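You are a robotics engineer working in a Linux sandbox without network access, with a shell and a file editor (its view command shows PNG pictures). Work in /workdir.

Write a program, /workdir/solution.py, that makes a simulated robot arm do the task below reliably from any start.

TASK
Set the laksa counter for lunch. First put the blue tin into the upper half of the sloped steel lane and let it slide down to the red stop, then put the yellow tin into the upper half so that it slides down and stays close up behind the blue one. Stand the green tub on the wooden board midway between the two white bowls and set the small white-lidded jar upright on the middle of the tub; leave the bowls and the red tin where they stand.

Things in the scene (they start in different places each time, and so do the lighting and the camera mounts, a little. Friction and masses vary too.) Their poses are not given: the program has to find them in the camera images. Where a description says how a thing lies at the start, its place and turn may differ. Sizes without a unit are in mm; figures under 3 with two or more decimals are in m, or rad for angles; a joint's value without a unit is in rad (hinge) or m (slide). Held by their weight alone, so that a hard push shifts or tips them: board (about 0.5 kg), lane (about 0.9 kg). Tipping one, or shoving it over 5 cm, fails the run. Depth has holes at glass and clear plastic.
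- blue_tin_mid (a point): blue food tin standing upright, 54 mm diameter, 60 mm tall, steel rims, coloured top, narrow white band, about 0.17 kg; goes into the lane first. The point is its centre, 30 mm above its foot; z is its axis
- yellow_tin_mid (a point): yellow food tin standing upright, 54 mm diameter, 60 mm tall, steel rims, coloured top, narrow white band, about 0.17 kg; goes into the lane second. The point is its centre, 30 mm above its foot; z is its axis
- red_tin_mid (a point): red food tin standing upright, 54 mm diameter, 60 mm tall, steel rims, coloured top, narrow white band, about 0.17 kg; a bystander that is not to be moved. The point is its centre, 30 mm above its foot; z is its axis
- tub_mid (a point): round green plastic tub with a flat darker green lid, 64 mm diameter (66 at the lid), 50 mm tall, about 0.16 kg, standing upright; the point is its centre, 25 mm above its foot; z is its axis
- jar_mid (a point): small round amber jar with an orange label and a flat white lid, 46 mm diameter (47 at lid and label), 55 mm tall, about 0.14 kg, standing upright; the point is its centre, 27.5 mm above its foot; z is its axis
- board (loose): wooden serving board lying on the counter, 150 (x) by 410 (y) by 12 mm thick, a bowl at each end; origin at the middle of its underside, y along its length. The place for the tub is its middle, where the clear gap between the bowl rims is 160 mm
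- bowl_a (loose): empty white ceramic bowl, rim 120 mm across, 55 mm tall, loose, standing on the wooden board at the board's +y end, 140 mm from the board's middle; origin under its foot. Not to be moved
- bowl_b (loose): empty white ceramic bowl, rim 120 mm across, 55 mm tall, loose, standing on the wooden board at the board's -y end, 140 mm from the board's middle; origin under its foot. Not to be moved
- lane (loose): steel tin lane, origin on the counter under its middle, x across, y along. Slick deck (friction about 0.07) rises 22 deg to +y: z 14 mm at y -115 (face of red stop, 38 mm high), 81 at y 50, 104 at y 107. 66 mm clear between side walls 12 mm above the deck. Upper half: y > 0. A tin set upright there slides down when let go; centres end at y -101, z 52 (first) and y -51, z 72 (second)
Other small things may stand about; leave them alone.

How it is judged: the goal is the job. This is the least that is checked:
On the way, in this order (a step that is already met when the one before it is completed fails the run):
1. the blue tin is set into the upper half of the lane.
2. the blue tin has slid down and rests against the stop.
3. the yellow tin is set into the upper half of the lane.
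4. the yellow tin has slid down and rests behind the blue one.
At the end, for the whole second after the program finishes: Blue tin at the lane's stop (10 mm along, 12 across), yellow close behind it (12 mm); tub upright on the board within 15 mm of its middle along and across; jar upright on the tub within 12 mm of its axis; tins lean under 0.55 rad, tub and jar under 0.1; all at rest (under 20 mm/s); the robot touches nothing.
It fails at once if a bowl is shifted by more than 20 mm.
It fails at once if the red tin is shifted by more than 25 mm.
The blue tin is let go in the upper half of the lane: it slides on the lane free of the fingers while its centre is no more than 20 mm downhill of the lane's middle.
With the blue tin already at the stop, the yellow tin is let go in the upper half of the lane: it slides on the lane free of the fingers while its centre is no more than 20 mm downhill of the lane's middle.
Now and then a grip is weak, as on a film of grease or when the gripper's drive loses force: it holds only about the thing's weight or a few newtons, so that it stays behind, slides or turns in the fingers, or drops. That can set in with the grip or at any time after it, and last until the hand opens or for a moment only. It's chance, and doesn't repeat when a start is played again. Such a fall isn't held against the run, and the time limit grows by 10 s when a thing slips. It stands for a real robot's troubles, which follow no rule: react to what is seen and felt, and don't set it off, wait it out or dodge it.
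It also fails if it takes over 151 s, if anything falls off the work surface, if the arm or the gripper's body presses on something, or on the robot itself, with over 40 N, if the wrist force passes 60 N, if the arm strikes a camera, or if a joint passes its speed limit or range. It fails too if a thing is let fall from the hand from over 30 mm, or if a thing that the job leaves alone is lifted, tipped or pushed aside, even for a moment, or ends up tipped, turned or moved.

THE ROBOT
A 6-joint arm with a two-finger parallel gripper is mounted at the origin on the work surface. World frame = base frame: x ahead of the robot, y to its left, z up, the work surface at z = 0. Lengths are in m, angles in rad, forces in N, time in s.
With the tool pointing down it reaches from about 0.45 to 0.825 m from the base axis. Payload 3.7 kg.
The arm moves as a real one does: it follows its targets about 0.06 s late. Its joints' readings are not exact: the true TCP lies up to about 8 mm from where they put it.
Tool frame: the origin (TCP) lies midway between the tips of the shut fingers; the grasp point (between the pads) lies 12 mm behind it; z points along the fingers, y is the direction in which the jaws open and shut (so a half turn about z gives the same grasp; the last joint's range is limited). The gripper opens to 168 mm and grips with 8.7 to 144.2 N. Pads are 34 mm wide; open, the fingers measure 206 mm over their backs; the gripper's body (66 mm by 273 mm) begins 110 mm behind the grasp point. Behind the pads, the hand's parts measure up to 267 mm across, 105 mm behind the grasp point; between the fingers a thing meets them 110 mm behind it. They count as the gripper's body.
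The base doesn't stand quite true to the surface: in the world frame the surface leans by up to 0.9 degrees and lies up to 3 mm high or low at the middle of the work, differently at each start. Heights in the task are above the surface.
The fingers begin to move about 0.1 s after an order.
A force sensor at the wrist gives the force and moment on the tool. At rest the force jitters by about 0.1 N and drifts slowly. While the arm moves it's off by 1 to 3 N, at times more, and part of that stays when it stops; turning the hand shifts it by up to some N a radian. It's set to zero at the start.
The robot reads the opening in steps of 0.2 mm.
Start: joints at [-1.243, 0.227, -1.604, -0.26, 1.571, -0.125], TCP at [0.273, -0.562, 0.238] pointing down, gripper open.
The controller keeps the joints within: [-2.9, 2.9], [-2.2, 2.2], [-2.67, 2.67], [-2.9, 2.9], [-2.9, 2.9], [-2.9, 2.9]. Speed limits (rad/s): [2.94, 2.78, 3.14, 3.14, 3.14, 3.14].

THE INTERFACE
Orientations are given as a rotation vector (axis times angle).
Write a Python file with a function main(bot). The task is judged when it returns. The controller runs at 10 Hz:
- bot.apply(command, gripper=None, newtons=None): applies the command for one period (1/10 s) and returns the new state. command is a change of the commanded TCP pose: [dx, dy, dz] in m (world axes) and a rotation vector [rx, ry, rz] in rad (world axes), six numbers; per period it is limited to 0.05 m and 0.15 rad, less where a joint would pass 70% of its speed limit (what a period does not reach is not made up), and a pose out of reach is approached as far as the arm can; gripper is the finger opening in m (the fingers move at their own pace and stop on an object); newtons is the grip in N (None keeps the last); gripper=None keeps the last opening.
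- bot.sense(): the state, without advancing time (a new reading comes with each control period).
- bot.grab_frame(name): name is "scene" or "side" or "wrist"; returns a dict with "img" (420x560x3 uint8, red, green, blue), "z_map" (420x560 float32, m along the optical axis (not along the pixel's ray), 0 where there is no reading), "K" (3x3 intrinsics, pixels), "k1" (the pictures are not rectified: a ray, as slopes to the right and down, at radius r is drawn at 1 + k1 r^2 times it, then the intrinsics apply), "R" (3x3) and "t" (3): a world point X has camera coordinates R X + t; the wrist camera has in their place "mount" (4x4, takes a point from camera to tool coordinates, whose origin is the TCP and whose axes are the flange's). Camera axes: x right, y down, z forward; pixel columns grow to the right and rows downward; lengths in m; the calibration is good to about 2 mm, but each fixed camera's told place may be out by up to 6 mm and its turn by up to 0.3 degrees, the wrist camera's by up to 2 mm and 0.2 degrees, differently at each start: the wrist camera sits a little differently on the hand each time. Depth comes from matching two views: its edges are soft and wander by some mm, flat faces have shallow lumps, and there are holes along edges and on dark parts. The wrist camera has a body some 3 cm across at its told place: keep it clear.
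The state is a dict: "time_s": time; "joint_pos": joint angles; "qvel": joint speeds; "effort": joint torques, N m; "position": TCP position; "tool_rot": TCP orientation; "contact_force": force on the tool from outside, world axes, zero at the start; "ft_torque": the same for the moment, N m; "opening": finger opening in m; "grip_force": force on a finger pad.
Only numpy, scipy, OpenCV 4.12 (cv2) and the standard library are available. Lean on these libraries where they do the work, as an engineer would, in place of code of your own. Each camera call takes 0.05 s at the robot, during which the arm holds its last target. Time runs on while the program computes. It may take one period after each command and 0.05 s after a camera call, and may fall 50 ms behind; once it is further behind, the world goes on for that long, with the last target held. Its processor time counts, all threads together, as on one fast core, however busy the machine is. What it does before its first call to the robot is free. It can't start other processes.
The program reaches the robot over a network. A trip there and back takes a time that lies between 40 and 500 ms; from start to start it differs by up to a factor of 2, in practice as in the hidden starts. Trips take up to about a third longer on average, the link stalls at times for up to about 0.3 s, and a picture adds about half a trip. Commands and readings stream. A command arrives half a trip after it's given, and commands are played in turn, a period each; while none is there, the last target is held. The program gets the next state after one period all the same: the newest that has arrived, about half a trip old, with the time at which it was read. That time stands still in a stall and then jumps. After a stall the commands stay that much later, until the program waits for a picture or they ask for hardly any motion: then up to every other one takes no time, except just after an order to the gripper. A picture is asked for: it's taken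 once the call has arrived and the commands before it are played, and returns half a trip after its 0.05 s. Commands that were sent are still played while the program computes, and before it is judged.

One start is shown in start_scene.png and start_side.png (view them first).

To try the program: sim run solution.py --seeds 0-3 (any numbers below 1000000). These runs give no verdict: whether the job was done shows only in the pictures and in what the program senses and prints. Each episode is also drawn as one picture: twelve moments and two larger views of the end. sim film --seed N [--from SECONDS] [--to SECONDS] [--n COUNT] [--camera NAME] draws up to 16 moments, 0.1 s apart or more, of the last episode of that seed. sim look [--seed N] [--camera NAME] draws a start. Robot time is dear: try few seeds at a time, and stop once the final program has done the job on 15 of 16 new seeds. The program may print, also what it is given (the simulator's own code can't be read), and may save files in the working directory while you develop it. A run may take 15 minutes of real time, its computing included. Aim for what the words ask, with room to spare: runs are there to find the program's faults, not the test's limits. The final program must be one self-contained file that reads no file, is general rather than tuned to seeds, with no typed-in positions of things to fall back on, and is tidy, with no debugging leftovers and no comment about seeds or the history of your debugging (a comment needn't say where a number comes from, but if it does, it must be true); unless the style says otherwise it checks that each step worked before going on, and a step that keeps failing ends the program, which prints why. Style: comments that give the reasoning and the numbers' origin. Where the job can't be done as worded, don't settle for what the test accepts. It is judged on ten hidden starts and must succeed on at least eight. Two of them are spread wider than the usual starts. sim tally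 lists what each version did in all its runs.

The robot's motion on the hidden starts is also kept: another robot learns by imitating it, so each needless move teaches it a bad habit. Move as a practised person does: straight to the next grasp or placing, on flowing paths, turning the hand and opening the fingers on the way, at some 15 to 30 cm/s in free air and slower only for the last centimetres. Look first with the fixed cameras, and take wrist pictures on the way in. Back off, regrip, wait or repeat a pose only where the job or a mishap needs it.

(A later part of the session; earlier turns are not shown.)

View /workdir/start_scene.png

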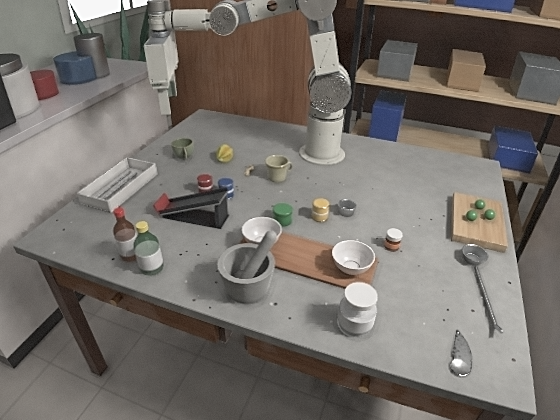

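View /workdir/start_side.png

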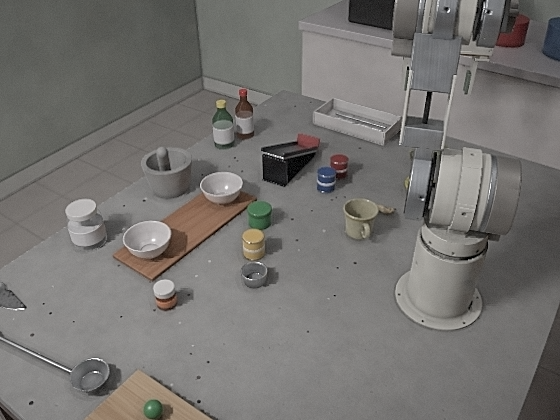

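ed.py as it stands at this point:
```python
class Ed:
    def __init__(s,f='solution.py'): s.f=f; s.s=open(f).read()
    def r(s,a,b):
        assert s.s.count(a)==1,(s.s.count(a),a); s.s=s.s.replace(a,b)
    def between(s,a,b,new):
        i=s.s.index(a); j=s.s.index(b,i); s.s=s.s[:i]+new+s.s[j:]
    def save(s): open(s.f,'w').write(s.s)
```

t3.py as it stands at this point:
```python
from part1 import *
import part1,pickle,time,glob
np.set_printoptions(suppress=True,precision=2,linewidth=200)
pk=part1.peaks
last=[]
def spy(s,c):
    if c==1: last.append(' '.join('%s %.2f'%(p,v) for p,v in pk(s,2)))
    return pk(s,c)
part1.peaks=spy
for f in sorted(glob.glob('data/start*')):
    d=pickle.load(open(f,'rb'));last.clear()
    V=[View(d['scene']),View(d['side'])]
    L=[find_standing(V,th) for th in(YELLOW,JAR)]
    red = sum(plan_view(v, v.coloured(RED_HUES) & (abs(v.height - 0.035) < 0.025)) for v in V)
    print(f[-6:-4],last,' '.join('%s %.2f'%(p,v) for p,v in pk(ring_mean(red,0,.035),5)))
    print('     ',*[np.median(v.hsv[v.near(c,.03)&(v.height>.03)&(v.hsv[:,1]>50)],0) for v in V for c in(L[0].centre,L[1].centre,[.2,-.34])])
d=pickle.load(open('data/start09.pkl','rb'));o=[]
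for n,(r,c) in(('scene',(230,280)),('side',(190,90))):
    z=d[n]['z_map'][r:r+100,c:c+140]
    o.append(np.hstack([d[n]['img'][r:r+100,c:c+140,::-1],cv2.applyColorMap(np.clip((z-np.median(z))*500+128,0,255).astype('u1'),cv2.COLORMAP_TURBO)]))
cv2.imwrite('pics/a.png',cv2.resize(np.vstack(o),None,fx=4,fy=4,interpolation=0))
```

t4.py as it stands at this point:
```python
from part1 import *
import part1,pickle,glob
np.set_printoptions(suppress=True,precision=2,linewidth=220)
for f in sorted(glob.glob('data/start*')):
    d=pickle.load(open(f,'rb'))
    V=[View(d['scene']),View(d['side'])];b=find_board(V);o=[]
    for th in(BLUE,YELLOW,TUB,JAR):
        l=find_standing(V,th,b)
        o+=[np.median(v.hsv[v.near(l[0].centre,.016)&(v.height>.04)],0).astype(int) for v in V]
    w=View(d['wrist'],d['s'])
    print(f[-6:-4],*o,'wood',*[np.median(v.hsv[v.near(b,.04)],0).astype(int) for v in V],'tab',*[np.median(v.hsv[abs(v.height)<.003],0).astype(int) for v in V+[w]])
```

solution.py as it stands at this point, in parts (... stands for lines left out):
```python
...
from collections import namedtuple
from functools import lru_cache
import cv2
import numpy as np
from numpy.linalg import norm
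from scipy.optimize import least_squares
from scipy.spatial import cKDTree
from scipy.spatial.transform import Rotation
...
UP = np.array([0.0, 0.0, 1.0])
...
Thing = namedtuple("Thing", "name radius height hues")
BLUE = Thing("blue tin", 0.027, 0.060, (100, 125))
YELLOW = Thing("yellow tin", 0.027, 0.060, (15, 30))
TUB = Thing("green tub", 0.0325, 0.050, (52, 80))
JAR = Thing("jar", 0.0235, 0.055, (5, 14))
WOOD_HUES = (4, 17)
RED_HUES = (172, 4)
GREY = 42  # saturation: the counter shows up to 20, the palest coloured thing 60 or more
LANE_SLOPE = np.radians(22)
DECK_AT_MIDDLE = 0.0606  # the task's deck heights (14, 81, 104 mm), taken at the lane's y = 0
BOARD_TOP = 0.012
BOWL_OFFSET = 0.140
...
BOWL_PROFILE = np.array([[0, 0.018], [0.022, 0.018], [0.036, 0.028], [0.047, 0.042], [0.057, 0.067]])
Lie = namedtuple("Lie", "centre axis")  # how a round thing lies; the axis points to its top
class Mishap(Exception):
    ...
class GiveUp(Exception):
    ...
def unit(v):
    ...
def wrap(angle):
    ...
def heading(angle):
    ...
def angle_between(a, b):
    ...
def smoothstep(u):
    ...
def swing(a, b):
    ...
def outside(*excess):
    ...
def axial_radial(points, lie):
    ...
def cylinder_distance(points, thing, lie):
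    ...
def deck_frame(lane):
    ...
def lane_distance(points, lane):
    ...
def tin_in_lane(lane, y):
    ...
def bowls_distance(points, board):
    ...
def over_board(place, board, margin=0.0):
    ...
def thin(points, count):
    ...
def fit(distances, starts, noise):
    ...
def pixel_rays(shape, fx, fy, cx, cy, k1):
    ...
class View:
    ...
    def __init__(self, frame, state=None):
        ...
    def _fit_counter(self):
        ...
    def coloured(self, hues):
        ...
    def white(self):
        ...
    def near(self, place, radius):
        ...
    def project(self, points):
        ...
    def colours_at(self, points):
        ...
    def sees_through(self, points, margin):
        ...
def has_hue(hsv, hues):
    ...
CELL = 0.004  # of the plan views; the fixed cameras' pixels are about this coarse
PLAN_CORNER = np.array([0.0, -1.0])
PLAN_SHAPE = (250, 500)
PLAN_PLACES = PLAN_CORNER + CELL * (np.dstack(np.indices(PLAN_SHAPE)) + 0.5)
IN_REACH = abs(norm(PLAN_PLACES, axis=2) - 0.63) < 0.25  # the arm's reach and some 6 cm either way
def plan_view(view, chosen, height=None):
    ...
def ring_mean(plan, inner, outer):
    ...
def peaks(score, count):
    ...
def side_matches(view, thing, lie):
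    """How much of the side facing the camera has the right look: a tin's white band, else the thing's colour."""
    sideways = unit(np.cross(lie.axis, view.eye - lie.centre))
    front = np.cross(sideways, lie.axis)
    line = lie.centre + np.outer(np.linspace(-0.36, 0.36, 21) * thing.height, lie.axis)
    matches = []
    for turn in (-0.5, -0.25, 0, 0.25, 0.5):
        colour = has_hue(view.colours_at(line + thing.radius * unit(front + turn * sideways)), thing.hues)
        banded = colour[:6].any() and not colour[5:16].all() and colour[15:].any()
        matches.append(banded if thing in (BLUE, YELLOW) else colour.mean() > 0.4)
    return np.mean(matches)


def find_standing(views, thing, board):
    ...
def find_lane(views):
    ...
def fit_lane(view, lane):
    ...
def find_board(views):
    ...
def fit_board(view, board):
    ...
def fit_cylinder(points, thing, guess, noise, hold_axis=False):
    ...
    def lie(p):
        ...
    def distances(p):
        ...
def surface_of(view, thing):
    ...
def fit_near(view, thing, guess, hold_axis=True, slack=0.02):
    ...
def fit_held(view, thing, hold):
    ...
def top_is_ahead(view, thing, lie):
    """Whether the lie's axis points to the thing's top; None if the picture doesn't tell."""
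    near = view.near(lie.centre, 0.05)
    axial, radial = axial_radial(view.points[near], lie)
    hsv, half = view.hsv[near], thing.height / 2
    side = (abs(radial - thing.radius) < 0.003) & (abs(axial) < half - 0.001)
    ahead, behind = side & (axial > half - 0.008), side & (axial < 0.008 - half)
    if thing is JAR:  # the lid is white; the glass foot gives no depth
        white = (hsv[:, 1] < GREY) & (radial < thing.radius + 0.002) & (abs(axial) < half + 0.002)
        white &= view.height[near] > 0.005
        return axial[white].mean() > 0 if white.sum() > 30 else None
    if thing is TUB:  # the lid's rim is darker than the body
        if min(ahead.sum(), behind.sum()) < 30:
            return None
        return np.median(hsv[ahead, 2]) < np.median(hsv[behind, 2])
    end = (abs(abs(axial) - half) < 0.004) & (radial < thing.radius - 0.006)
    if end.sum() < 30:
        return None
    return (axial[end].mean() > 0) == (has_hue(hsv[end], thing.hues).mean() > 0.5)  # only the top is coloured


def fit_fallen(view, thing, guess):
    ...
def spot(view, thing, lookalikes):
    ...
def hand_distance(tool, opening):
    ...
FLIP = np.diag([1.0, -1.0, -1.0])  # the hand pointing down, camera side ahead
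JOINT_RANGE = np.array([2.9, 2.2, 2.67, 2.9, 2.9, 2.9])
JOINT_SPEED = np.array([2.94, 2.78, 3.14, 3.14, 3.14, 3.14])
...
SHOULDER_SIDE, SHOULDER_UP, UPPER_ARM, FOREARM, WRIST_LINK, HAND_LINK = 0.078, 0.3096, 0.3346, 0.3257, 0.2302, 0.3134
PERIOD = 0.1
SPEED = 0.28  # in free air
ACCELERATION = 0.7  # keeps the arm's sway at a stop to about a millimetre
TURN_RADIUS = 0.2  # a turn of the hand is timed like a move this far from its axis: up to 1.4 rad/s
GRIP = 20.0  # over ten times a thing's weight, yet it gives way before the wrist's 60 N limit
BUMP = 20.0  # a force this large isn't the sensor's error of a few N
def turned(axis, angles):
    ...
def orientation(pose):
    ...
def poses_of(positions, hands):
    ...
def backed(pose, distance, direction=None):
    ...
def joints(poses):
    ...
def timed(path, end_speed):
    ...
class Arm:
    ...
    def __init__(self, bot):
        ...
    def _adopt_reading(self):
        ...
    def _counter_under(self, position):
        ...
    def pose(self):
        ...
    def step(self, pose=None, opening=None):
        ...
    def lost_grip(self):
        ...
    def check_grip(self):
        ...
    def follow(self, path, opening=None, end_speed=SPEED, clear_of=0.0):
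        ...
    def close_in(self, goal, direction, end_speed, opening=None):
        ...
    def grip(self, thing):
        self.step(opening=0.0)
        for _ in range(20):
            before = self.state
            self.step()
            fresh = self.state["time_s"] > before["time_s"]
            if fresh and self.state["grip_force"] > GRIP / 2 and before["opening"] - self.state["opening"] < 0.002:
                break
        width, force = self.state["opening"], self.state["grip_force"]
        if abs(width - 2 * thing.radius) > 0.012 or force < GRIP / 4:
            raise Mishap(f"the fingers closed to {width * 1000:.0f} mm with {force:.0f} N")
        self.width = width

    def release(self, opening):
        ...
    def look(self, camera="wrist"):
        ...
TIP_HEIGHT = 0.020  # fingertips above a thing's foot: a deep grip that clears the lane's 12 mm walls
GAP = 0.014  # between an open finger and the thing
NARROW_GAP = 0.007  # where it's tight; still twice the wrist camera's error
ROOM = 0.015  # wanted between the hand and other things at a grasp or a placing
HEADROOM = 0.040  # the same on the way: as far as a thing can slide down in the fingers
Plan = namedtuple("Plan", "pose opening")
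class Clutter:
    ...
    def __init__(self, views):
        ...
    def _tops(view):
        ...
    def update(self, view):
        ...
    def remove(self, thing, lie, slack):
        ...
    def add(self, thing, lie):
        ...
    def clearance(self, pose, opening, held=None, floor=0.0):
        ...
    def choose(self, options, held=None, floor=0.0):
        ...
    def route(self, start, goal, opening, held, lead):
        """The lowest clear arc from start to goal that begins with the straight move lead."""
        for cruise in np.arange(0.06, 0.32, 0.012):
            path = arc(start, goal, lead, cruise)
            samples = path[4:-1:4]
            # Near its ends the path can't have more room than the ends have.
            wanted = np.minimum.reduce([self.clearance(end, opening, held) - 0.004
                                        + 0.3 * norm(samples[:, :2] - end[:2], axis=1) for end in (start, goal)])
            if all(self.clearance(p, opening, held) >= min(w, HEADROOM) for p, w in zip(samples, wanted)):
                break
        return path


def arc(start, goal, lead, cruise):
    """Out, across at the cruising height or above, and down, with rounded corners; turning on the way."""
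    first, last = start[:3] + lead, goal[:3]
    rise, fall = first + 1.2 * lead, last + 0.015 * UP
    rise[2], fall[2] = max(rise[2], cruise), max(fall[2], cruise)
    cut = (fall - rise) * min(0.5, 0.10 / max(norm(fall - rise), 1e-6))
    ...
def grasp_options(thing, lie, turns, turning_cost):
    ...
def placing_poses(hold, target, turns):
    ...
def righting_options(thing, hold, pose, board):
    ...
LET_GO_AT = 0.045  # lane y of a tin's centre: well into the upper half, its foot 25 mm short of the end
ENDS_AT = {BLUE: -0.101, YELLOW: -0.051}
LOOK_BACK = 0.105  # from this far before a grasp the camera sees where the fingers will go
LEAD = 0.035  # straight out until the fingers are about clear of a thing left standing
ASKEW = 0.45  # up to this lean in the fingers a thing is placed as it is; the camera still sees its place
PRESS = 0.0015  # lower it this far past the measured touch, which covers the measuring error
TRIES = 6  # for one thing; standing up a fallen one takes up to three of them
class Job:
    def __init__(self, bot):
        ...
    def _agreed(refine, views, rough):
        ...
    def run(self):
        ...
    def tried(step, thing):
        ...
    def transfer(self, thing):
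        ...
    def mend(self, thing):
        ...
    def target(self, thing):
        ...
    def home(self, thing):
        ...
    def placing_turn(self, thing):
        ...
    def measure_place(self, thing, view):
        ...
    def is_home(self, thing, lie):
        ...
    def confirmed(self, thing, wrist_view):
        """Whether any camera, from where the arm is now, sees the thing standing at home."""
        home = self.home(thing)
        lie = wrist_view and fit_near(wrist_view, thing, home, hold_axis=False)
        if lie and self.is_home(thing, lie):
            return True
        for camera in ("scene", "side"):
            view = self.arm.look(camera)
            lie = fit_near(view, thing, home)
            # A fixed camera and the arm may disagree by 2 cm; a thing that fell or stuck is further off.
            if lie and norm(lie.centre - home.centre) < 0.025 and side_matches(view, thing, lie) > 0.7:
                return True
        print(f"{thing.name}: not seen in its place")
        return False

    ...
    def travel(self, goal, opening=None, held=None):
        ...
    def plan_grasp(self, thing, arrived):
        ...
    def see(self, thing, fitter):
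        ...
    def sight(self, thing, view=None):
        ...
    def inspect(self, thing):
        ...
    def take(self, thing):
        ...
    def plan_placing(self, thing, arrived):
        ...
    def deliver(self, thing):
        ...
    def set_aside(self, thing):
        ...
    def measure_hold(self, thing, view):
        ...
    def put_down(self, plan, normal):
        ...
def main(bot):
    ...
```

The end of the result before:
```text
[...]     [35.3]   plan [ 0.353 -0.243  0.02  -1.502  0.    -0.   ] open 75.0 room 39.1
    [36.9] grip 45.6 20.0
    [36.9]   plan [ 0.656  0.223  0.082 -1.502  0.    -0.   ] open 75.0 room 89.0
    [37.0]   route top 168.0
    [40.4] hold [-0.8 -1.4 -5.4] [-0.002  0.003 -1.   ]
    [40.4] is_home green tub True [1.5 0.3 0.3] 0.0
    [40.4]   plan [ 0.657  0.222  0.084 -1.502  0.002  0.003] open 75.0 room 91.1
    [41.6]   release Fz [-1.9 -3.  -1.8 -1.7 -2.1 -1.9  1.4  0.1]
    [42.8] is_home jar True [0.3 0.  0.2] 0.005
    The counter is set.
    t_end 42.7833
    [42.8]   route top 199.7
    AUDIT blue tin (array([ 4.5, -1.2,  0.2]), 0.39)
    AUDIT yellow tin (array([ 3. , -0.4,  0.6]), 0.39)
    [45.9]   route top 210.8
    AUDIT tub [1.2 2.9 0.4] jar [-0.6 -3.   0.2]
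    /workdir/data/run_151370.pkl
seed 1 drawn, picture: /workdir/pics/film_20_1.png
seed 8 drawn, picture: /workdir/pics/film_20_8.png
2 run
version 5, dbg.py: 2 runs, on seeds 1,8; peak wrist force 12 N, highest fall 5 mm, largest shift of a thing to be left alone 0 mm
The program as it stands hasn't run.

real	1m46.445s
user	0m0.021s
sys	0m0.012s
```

```bash
cd /workdir; cat > t6.py <<'E'
from solution import *
import pickle,re
np.set_printoptions(suppress=True,precision=1,linewidth=220)
log,frames,notes=pickle.load(open('data/run_151878.pkl','rb'))
ims=[]
for n in notes:
    if 'see green' not in n: continue
    x=[float(a) for a in re.findall(r'-?\d+\.\d*',n)];t=x[0];lie=Lie(np.array(x[1:4]),unit(np.array(x[4:7])))
    if lie.axis[2]<-.5: lie=Lie(lie.centre,-lie.axis)
    _,f,s=min(frames,key=lambda q:abs(q[2]['time_s']-t));v=View(f,s)
    (r,c),_,_=v.project(lie.centre[None]);r,c=r[0],c[0]
    im=cv2.resize(f['img'][r-65:r+65,c-65:c+65,::-1],(390,390),interpolation=cv2.INTER_CUBIC);cv2.putText(im,str(t),(5,30),0,1,(0,0,255),2);ims.append(im)
    m=v.coloured(TUB.hues)&v.near(lie.centre,.05);a,rad=axial_radial(v.points[m],lie);h=v.hsv[m]
    e=(abs(a)>.022)&(rad<.026);print(t,'end',e.sum(),a[e].mean()*1000//1 if e.any() else '',h[e].mean(0) if e.any() else '',v.counter_brightness)
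    if abs(lie.axis[2])<.5:
      B=[(rad>.029)&(abs(a-k*.004)<.002) for k in range(-6,7)]
      for q in (rad*1000,h[:,0],h[:,1],h[:,2]): print('    ',np.array([q[b].mean() if b.any() else 0 for b in B]))
while len(ims)%5: ims.append(ims[0]*0)
cv2.imwrite('pics/a.png',np.vstack([np.hstack(ims[i:i+5]) for i in range(0,len(ims),5)]))
for c,g,s in log:
    if 27.2<s['time_s']<29: print('%.2f'%s['time_s'],g,(s['position']*1000).round(1),s['contact_force'].round(1),round(s['opening'],4),round(s['grip_force'],1))
E
python3 t6.py
```

View /workdir/pics/a.png

```text
21.8 end 1650 24.0 [ 64.8  77.7 191.8] 169.0
26.1 end 1631 25.0 [ 64.8  77.6 191.9] 169.0
29.9 end 1485 25.0 [ 64.8  77.3 191.7] 169.0
31.4 end 1426 25.0 [ 65.   84.3 178.6] 161.0
40.1 end 4 24.0 [ 61.   55.8 112.8] 167.0
     [32.6 32.6 32.5 32.5 32.6 32.5 32.6 32.5 32.4 32.4 32.8 32.7 32. ]
     [64.  63.6 63.8 63.8 63.9 63.6 63.6 63.6 63.5 62.1 59.8 59.3 60.6]
     [76.6 74.7 74.8 74.7 75.3 73.  72.9 73.4 71.1 67.2 60.8 60.6 62.4]
     [162.8 167.2 169.2 168.1 168.7 167.  169.7 166.4 170.4 153.4 137.6 133.8 127.8]
42.0 end 1442 25.0 [ 61.9  67.2 106.6] 173.0
     [ 0.   0.  32.2 32.6 32.5 32.4 32.5 32.3 32.2 32.7 33.1 32.9 30.9]
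     [ 0.   0.  64.9 64.6 64.4 64.6 64.6 64.4 63.4 62.  61.2 60.9 61.2]
     [ 0.   0.  77.2 75.1 74.2 75.9 77.3 76.3 71.8 65.2 66.1 60.9 67.5]
     [  0.    0.  187.4 180.5 179.2 177.7 181.3 183.1 186.  173.5 146.2 144.8 108.3]
51.0 end 1590 24.0 [ 64.5  77.5 185.7] 166.0
57.3 end 1588 24.0 [ 64.   77.  188.3] 159.0
58.8 end 1431 25.0 [ 63.9  83.8 182.1] 161.0
66.8 end 3 25.0 [ 61.   58.3 111. ] 161.0
     [32.5 32.6 32.5 32.4 32.3 32.4 32.4 32.4 32.3 32.3 32.6 32.6 32.1]
     [63.  63.8 64.  64.  64.  63.9 63.8 63.6 63.5 62.2 59.8 59.6 60.2]
     [72.3 73.5 75.2 75.7 75.3 75.9 76.1 75.5 76.1 69.9 65.6 63.7 65. ]
     [153.9 168.6 166.4 165.6 167.1 164.5 164.3 163.8 161.9 155.5 133.1 132.2 117.9]
69.6 end 1458 25.0 [61.7 69.7 94.6] 163.0
     [ 0.   0.  32.6 32.7 32.3 32.4 32.2 32.1  0.  32.5 32.8 32.8 30.8]
     [ 0.   0.  64.  63.9 64.  63.8 63.8 63.6  0.  62.  60.5 60.4 60.8]
     [ 0.   0.  66.4 67.6 71.1 66.4 66.6 62.6  0.  49.7 56.3 57.4 66.5]
     [  0.    0.  173.1 177.5 171.8 181.6 179.6 179.8   0.  177.7 143.6 135.1 101.2]
77.5 end 1583 25.0 [ 64.6  76.1 176.2] 160.0
80.1 end 677 25.0 [ 64.1  67.9 188. ] 167.0
86.8 end 0   161.0
     [32.1 32.5 32.6 32.5 32.4 32.4 32.4 32.5 32.5 32.5 32.8 32.7 32.5]
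     [62.8 63.8 63.9 63.7 63.7 63.7 63.7 63.7 63.8 62.5 60.2 59.8 59.6]
     [73.4 77.3 78.8 77.9 77.  76.9 76.4 76.9 76.  73.  64.1 61.7 59.3]
     [127.1 159.4 159.4 160.  161.9 162.6 164.1 162.8 163.5 145.9 135.8 137.7 143.9]
27.25 None [ 467.9 -132.7   25.2] [-0.4 -0.  -0.6] 0.093 0.0
27.35 None [ 468.3 -132.8   25.8] [-0.5 -0.2  0.3] 0.0867 0.0
27.45 None [ 468.7 -133.    26.5] [-0.1  0.2 -0.3] 0.0722 0.0
27.55 None [ 468.7 -133.    26.6] [-0.3  0.  -0.4] 0.0636 20.0
27.65 None [ 468.7 -133.    26.6] [-0.3 -0.  -0.7] 0.0636 20.0
27.75 None [ 468.7 -133.1   26.6] [-0.1  0.1  0.7] 0.0638 7.4
27.85 None [ 468.3 -132.8   26.4] [ 0.6 -0.1  0.1] 0.0638 6.0
27.95 None [ 465.9 -131.7   28.3] [-0.7 -0.3 -3.1] 0.0638 6.0
28.05 None [ 465.2 -131.4   37.8] [ 0.2  0.4 -3. ] 0.0638 6.0
28.15 None [ 465.6 -131.6   54.9] [-0.1  1.3 -1.7] 0.059 0.0
28.25 None [ 468.6 -133.2   79.1] [-1.8  0.6 -0.9] 0.0277 0.0
28.35 None [ 478.4 -139.6  106.4] [-0.6  0.7  1.4] 0.0044 0.0
28.45 None [ 492.2 -149.6  125.6] [ 2.2 -1.7  5.5] 0.0004 0.0
28.55 None [ 497.2 -154.4  127.1] [ 1.  -1.5 -0.5] 0.0004 0.0
28.65 None [ 497.6 -155.6  128.8] [-0.5 -1.1 -0.4] 0.0004 0.0
28.99 0.121 [ 500.  -156.9  134.6] [-0.1  0.  -0. ] 0.0004 0.0
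```

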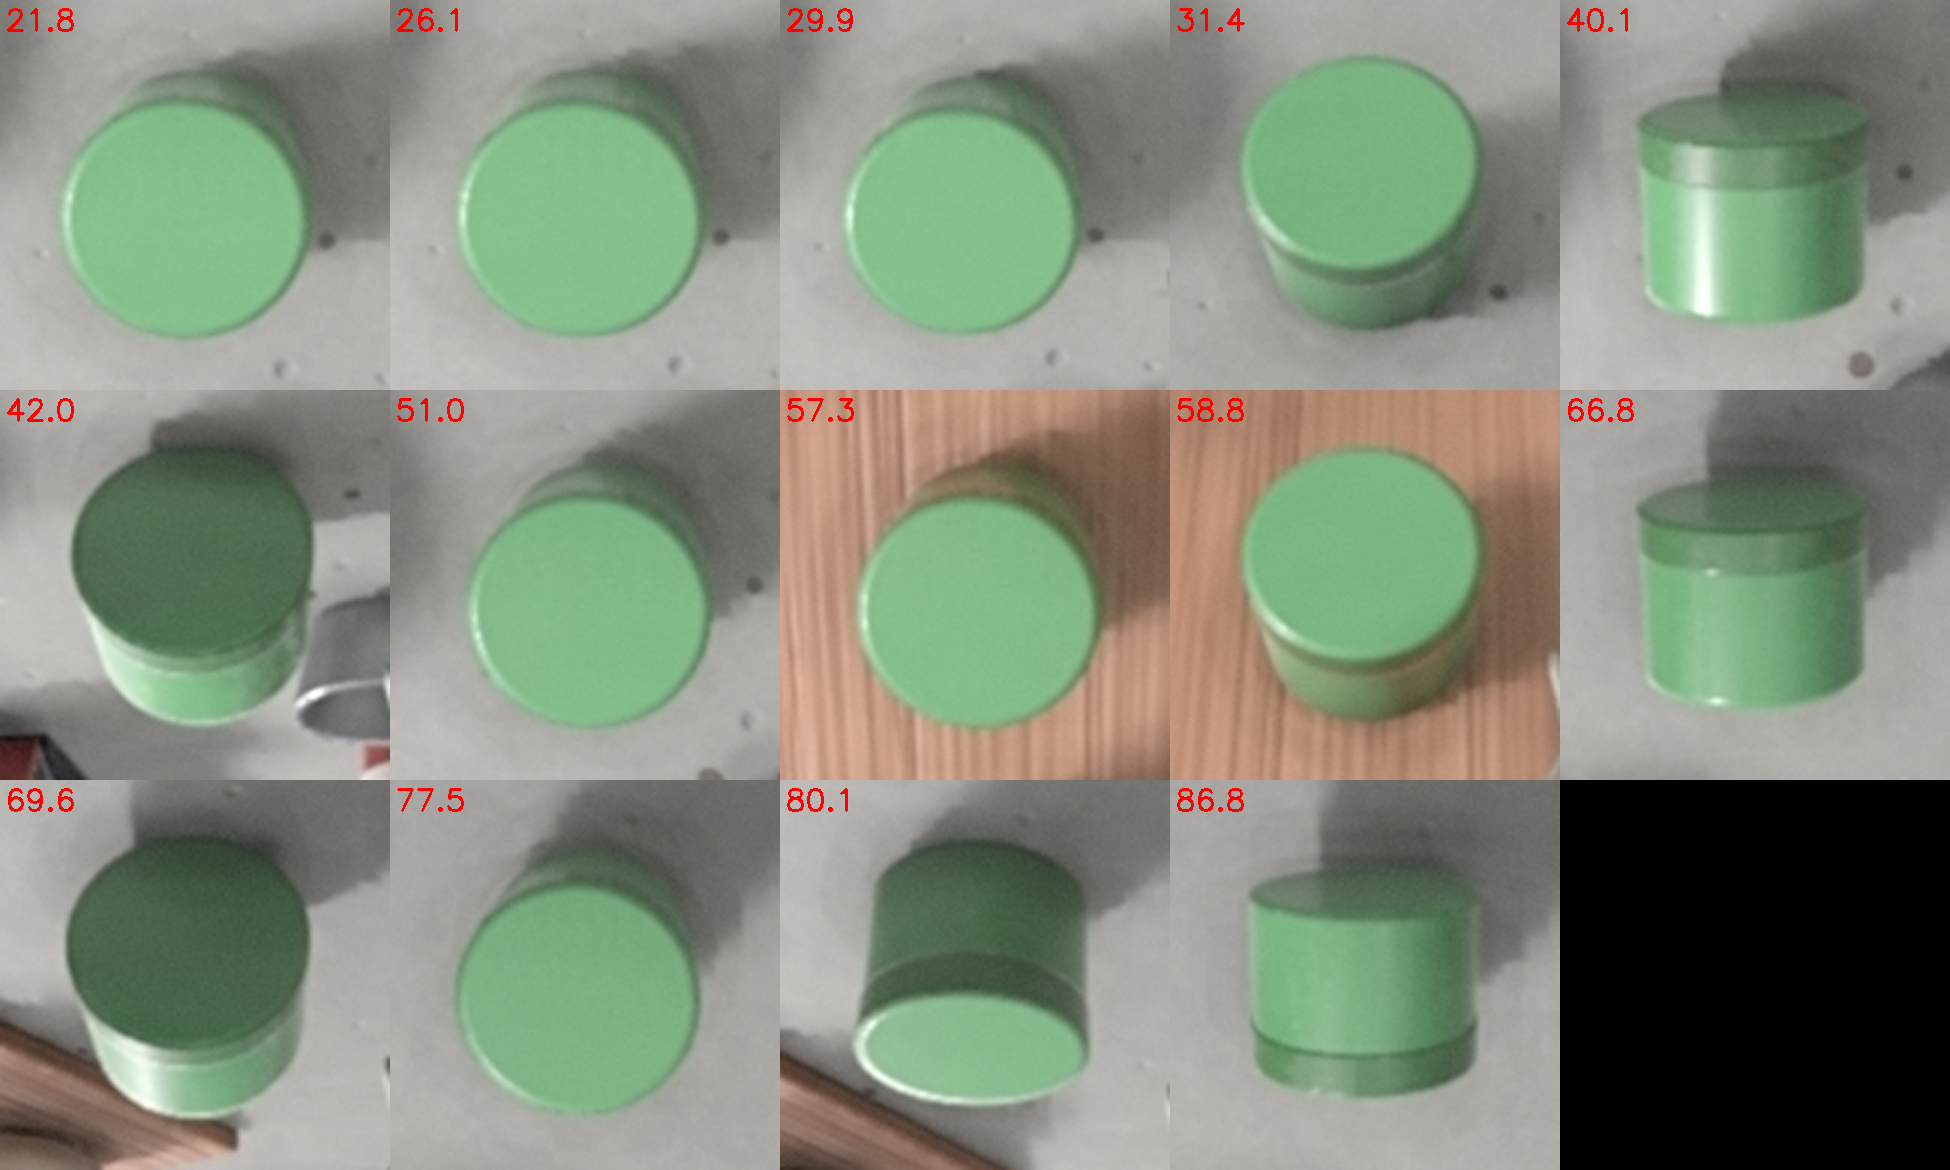

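```bash
cd /workdir; python3 - <<'E'
from ed import Ed
e=Ed()
e.between('''        colour = has_hue(view.colours_at(line''','''    return np.mean(matches)''','''        hsv = view.colours_at(line + thing.radius * unit(front + turn * sideways))
        colour = has_hue(hsv, thing.hues)
        # Colour bleeds into the narrow band, so it's only paler than what is above and below it.
        strength = hsv[:, 1] * colour
        banded = hsv[5:16, 1].min() < 0.8 * min(strength[:7].max(), strength[14:].max())
        matches.append(banded if thing in (BLUE, YELLOW) else colour.mean() > 0.4)
''')
e.r('''    side = (abs(radial - thing.radius) < 0.003) & (abs(axial) < half - 0.001)
    ahead, behind = side & (axial > half - 0.008), side & (axial < 0.008 - half)
''','')
e.r('''    if thing is TUB:  # the lid's rim is darker than the body
        if min(ahead.sum(), behind.sum()) < 30:
            return None
        return np.median(hsv[ahead, 2]) < np.median(hsv[behind, 2])
''','''    if thing is TUB:  # the lid's rim, 10 mm deep, is a fifth darker than the body; it shows only from the side
        rims = (abs(radial - thing.radius) < 0.003) & (abs(abs(axial) - half + 0.006) < 0.003)
        ahead, behind = hsv[rims & (axial > 0), 2], hsv[rims & (axial < 0), 2]
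        if min(len(ahead), len(behind)) < 30 or abs(unit(view.eye - lie.centre) @ lie.axis) > 0.7:
            return None
        return np.median(ahead) < np.median(behind)
''')
e.r('''            if lie and norm(lie.centre - home.centre) < 0.025 and side_matches(view, thing, lie) > 0.7:
                return True
''','''            if lie and norm(lie.centre - home.centre) < 0.025:
                # One that toppled on the spot has its band the wrong way, or its top at the wrong height.
                level = abs(lie.centre[2] - home.centre[2]) < 0.005
                if side_matches(view, thing, lie) > 0.5 if thing in ENDS_AT else level:
                    return True
''')
e.between('''        for cruise in np.arange(0.06''','''

def arc(''','''        # Near its ends the path can't have more room than the ends have.
        ends = [(end, min(self.clearance(end, opening, held) - 0.004, ROOM))
                for end in (backed(start, 1, lead), goal)]
        tight = []
        for cruise in np.arange(0.06, 0.28, 0.012):
            path = arc(start, goal, lead, cruise)
            samples = path[12:-1:4]
            wanted = np.minimum(*(room + 0.4 * norm(samples[:, :2] - end[:2], axis=1) for end, room in ends))
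            lack = max(min(w, HEADROOM) - self.clearance(p, opening, held) for p, w in zip(samples, wanted))
            if lack <= 0:
                return path
            tight.append((lack + 0.05 * cruise, path))
        return min(tight, key=lambda t: t[0])[1]  # no higher than gains anything
''')
e.between('''            before = self.state
''','''        width, force =''','''            before = self.state
            self.step()
            stopped = self.state["time_s"] > before["time_s"] and before["opening"] - self.state["opening"] < 0.001
            if self.state["grip_force"] > GRIP / 5 and (stopped or self.state["opening"] < 2 * thing.radius + 0.001):
                break
''')
e.r("force < GRIP / 4:","force < GRIP / 2:")
e.r("if self.state[\"grip_force\"] > GRIP / 5 and (stopped or self.state[\"opening\"] < 2 * thing.radius + 0.001):","firm = self.state[\"grip_force\"] > 0.9 * GRIP and self.state[\"opening\"] < 2 * thing.radius + 0.001\n            if firm or (stopped and min(before[\"grip_force\"], self.state[\"grip_force\"]) > 0.5):")
e.save()
E
cat > t7.py <<'E'
from solution import *
import pickle,glob,time
np.set_printoptions(suppress=True,precision=2,linewidth=220)
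for f in sorted(glob.glob('data/start*')):
    d=pickle.load(open(f,'rb'));V=[View(d['scene']),View(d['side'])];b=find_board(V)
    print(f[-6:-4],*[(lambda l:'%s %s'%(l.centre[:2],np.array([side_matches(v,th,l) for v in V])))(find_standing(V,th,b)) for th in(BLUE,YELLOW,TUB,JAR)])
for f in sorted(glob.glob('data/run*')):
    log,frames,notes=pickle.load(open(f,'rb'));V=[View(frames[0][1]),View(frames[1][1])];lane=Job._agreed(fit_lane,V,find_lane(V))
    for n,fr,s in frames[2:]:
        if n!='wrist':
            v=View(fr);print(f,n,[(lambda l:l and float(side_matches(v,th,l)))(fit_near(v,th,tin_in_lane(lane,ENDS_AT[th]))) for th in (BLUE,YELLOW)])
E
python3 t7.py
cat > topple.py <<'E'

# dev test: lay each thing on its side on the counter once, then let the program recover
DONE = set(); _deliver = Job.deliver; WHICH = {BLUE: 1, YELLOW: -1, JAR: 1}
def deliver(self, thing):
    if thing in DONE or thing not in WHICH: return _deliver(self, thing)
    DONE.add(thing); pose = self.arm.pose
    pl = np.array([[x, y, .045] for x in (.44, .47, .5) for y in np.arange(-.3, .45, .03)]); pl = np.array([p for p in pl if norm(self.clutter.points[:, :2] - p[:2], axis=1).min() > .075])
    hands = turned('z', np.arctan2(pl[:, 1], pl[:, 0]) - TURN[thing]) @ FLIP @ turned('y', .95 * WHICH[thing])
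    ps = poses_of(pl - hands @ self.hold.centre, hands)
    plan = self.clutter.choose([(ps, .11, norm(ps[:, :2] - pose[:2], axis=1))], (thing, self.hold))
    self.travel(plan.pose, held=(thing, self.hold)); self.arm.release(.11)
    for _ in range(5): self.arm.step()
    self.arm.follow(np.linspace(plan.pose, backed(plan.pose, .09, UP), 20))
    raise Mishap('TEST toppled')
TURN = {BLUE: 1.5, YELLOW: 2.1, JAR: 1.0}
Job.deliver = deliver; AUDIT = True
E
cat solution.py dbg_tail.py topple.py > dbg.py; sim run dbg.py --seeds 3
```

```text
00 [ 0.53 -0.16] [0.  0.6] [ 0.53 -0.31] [0.8 1. ] [0.44 0.01] [1. 1.] [ 0.46 -0.1 ] [1. 1.]
01 [0.49 0.39] [1. 1.] [ 0.51 -0.39] [1. 1.] [ 0.47 -0.13] [1. 1.] [0.43 0.29] [1. 1.]
02 [0.43 0.16] [1. 1.] [0.33 0.31] [1. 1.] [ 0.39 -0.2 ] [0. 1.] [0.45 0.32] [1. 1.]
03 [0.36 0.37] [1. 1.] [0.35 0.27] [1. 1.] [ 0.42 -0.41] [1. 1.] [0.55 0.11] [1. 1.]
04 [ 0.5  -0.04] [1. 1.] [ 0.5  -0.15] [0.8 1. ] [ 0.41 -0.33] [1. 1.] [0.45 0.41] [1. 1.]
05 [0.56 0.05] [1. 1.] [ 0.47 -0.1 ] [1. 1.] [0.4  0.23] [1. 1.] [ 0.41 -0.15] [0. 1.]
06 [ 0.51 -0.07] [0.4 1. ] [0.49 0.09] [0.8 1. ] [ 0.45 -0.23] [0.8 1. ] [0.42 0.46] [1. 1.]
07 [ 0.46 -0.41] [1. 1.] [ 0.43 -0.11] [1. 1.] [0.33 0.3 ] [1. 1.] [0.3  0.39] [1. 1.]
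08 [ 0.42 -0.07] [1.  0.6] [0.47 0.08] [1. 1.] [0.5 0.3] [1.  0.6] [ 0.35 -0.24] [1. 1.]
09 [0.51 0.02] [1. 1.] [ 0.49 -0.43] [1. 1.] [0.49 0.33] [1. 1.] [0.46 0.24] [1. 1.]
10 [0.53 0.03] [1. 1.] [0.33 0.4 ] [1. 1.] [0.43 0.13] [1. 1.] [ 0.44 -0.37] [1. 1.]
11 [ 0.48 -0.16] [1. 1.] [0.37 0.41] [1. 1.] [ 0.53 -0.29] [0. 1.] [0.43 0.04] [1. 1.]
12 [0.37 0.31] [0. 1.] [0.47 0.31] [0. 1.] [0.44 0.14] [1. 1.] [ 0.55 -0.42] [1. 1.]
13 [0.43 0.37] [1. 1.] [0.45 0.19] [1. 1.] [ 0.4  -0.21] [1. 1.] [ 0.42 -0.34] [1. 1.]
14 [ 0.42 -0.16] [1. 1.] [0.49 0.23] [1. 1.] [ 0.35 -0.29] [1. 1.] [0.45 0.33] [1. 1.]
15 [0.52 0.09] [1. 1.] [ 0.53 -0.34] [1. 1.] [0.48 0.28] [1. 1.] [0.36 0.43] [1. 1.]
data/run_144787.pkl scene [1.0, None]
data/run_144787.pkl side [1.0, None]
data/run_144787.pkl scene [0.6, 1.0]
data/run_151370.pkl scene [1.0, None]
data/run_151370.pkl scene [None, 1.0]
data/run_151370.pkl side [None, 0.0]
data/run_151370.pkl scene [None, 1.0]
data/run_151370.pkl side [None, 1.0]
data/run_151878.pkl scene [1.0, None]
data/run_151878.pkl scene [1.0, 1.0]
data/run_151878.pkl side [0.4, 1.0]
seed 3: ran (75.01 s, 1.27 s of it while the program computed)
  peaks (forces smoothed over 0.04 s; joint_speed as a share of its limit): {'wrist_N': 4.61, 'joint_speed': 0.45}
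  printed:
    [0.7]   plan [ 0.358  0.37   0.02  -1.656  0.    -0.   ] open 82.0 room 75.0
    [0.7]   route top 238.0
    [5.1] see blue tin [0.3504 0.3724 0.0303] [0. 0. 1.]
    [5.1]   plan [ 0.35   0.372  0.02  -1.656  0.    -0.   ] open 82.0 room 73.7
    [6.5] grip 53.8 20.0
    [6.5]   plan [ 0.446  0.384  0.039 -0.775 -0.665 -0.679] open 110.0 room 44.5
    [6.5]   route top 84.4
    [8.6]   release Fz [ 0.3 -1.3 -2.2 -3.3 -2.6 -3.9 -0.3  0.3]
    blue tin: TEST toppled
    [10.6]   route top 140.1
    [12.2] see blue tin [0.4202 0.4137 0.0267] [ 0.6889 -0.7249  0.0004]
    [12.2] is_home blue tin False [-228.3  340.3  -25.4] 1.319
    [12.2]   plan [ 0.42   0.414  0.027 -0.811  0.58   0.551] open 82.0 room 23.7
    [12.2]   route top 127.1
    [13.8] see blue tin [0.4235 0.411  0.0267] [ 0.6775 -0.7355  0.0083]
    [13.8]   plan [ 0.424  0.411  0.027 -0.826  0.588  0.542] open 82.0 room 24.2
    [15.2] grip 53.6 20.0
    [15.2]   plan [ 0.423  0.411  0.03  -0.698 -0.49  -0.584] open 82.0 room 51.2
    [15.2]   route top 91.8
    [17.7] hold [1.4 2.7 1.2] [ 0.689 -0.01  -0.725]
    [18.9]   release Fz [-3.4 -2.8 -2.3 -2.2 -2.3 -2.6  0.1 -0.1]
    [18.9]   route top 140.0
    [20.8] see blue tin [0.4246 0.4071 0.0299] [0.0054 0.004  1.    ]
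    [20.8] is_home blue tin False [-223.8  333.7  -22.2] 0.388
    [20.8]   plan [ 0.425  0.407  0.02  -0.698 -0.004  0.005] open 82.0 room 73.7
    [20.8]   plan [ 0.425  0.407  0.02  -0.698 -0.004  0.005] open 82.0 room 73.7
    [22.3] grip 53.8 19.9
    [22.3]   plan [ 0.661  0.223  0.102 -1.656  0.383 -0.033] open 82.0 room 51.2
    [22.4]   route top 180.0
    [24.9] hold [ 0.7 -0.  -6.3] [-0.009  0.006 -1.   ]
    [24.9]   plan [ 0.663  0.228  0.106 -1.676  0.392 -0.036] open 82.0 room 54.1
    [26.2]   release Fz [-3.4 -2.5 -1.9 -2.1 -2.5  0.2 -0.5 -0.2]
    [26.2]   route top 173.8
    [27.9] see blue tin [0.6503 0.0763 0.0523] [-0.0298 -0.3751  0.9265]
    [27.9] is_home blue tin True [3.3 0.5 0.2] 0.012
    [27.9]   plan [ 0.35   0.266  0.02  -1.683  0.    -0.   ] open 82.0 room 125.1
    [27.9]   route top 158.4
    [30.0] see yellow tin [0.3448 0.2617 0.0304] [0. 0. 1.]
    [30.0]   plan [ 0.345  0.262  0.02  -1.683  0.    -0.   ] open 82.0 room 124.7
    [31.4] grip 53.8 20.0
    [31.4]   plan [ 0.44   0.278  0.039 -1.55   0.95   0.02 ] open 110.0 room 30.7
    [31.4]   route top 84.4
    [33.3]   release Fz [-1.1 -0.9 -1.  -2.7 -3.2 -3.6 -1.1  0.8]
    yellow tin: TEST toppled
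    [35.0]   route top 143.6
    [36.6] see yellow tin [0.4436 0.2406 0.0268] [ 0.0403 -0.9992  0.001 ]
    [36.6] is_home yellow tin False [-204.8  117.2  -45.6] 1.191
    [36.6]   plan [ 0.444  0.241  0.027 -1.53   0.799  0.032] open 82.0 room 20.8
    [36.6]   route top 130.3
    [38.2] see yellow tin [0.4432 0.2396 0.0264] [ 0.0405 -0.9991  0.0103]
    [38.2]   plan [ 0.443  0.24   0.027 -1.53   0.799  0.032] open 82.0 room 20.6
    [39.6] grip 53.6 20.0
    [39.6]   plan [ 0.443  0.24   0.03  -1.396 -0.749 -0.132] open 82.0 room 65.2
    [39.6]   route top 91.6
    [42.2] hold [ 1.1 -1.7  1.1] [ 0.699 -0.01  -0.715]
    [43.3]   release Fz [-1.3 -3.  -3.1 -2.5 -2.4 -2.6 -1.1  0. ]
    [43.3]   route top 140.2
    [45.1] see yellow tin [0.4433 0.2362 0.0304] [0.0076 0.0009 1.    ]
    [45.1] is_home yellow tin False [-207.   110.5  -42. ] 0.386
    [45.1]   plan [ 0.443  0.236  0.02  -1.396 -0.001  0.008] open 82.0 room 45.2
    [45.1]   plan [ 0.443  0.236  0.02  -1.396 -0.001  0.008] open 82.0 room 45.2
    [46.6] grip 53.8 19.9
    [46.6]   plan [ 0.66   0.225  0.102 -1.664  0.382 -0.036] open 82.0 room 49.0
    [46.7]   route top 156.0
    [48.8] hold [ 0.  -0.7 -9.4] [ 0.007  0.03  -1.   ]
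    [48.8]   plan [ 0.662  0.224  0.102 -1.663  0.378 -0.006] open 82.0 room 48.8
    [50.1]   release Fz [-3.2 -2.3 -1.5 -2.  -2.3 -2.2  0.2  0. ]
    [50.1]   route top 186.4
    [51.7] see yellow tin [0.652  0.1231 0.0729] [-0.0338 -0.376   0.926 ]
    [51.7] is_home yellow tin True [-0.1  0.2  0.6] 0.005
    [51.7]   plan [ 0.418 -0.414  0.02  -1.548  0.    -0.   ] open 93.0 room 44.9
    [51.7]   route top 179.8
    [54.7] see green tub [ 0.4174 -0.429   0.0249] [0. 0. 1.]
    [54.7]   plan [ 0.417 -0.429  0.02  -1.548  0.    -0.   ] open 93.0 room 68.2
    [56.0] grip 63.8 23.3
    [56.0]   plan [ 0.591 -0.19   0.032 -1.548  0.    -0.   ] open 93.0 room 67.9
    [56.1]   route top 132.0
    [58.4] hold [-0.9 -0.7 -2.9] [ 0.     0.023 -1.   ]
    [58.4]   plan [ 0.592 -0.188  0.034 -1.548 -0.001  0.023] open 93.0 room 65.5
    [59.6]   release Fz [-3.4 -2.7 -2.5 -2.  -2.4  2.8 -0.6  0. ]
    [59.6]   plan [ 0.55  0.11  0.02 -0.71  0.   -0.  ] open 75.0 room 14.6
    [59.6]   route top 134.0
    [62.0] see jar [0.5528 0.1068 0.0277] [0. 0. 1.]
    [62.3]   plan [ 0.553  0.107  0.02  -0.605  0.    -0.   ] open 75.0 room 16.2
    [63.8] grip 45.6 20.0
    jar: there is no room or reach for the hand
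    [63.8]   plan [ 0.593 -0.187  0.082 -1.548  0.    -0.   ] open 75.0 room 121.2
    [63.9]   route top 132.0
    [66.3] hold [-0.7  0.1 -6. ] [-0.017  0.023 -1.   ]
    [66.3] is_home green tub True [-0.1 -0.1  0. ] 0.0
    [66.3]   plan [ 0.593 -0.188  0.084 -1.548  0.016  0.023] open 75.0 room 117.0
    [67.5]   release Fz [-2.  -2.4 -1.3 -1.2 -1.5 -1.8  0.2 -0. ]
    [67.5]   route top 200.1
    [68.9] see jar [ 0.5925 -0.1882  0.0895] [0.0052 0.0112 0.9999]
    [68.9] is_home jar True [-1.2 -1.   0.1] 0.012
    The counter is set.
    t_end 68.9167
    [68.9]   route top 202.6
    AUDIT blue tin (array([ 2.3, -0.3, -0.4]), 0.39)
    AUDIT yellow tin (array([-1.8, -0.8,  0.3]), 0.39)
    [71.4]   route top 209.8
    AUDIT tub [-1.1  0.8  0.2] jar [-0.3 -3.1 -0.2]
    /workdir/data/run_157255.pkl
seed 3 drawn, picture: /workdir/pics/film_21_3.png
1 run
```

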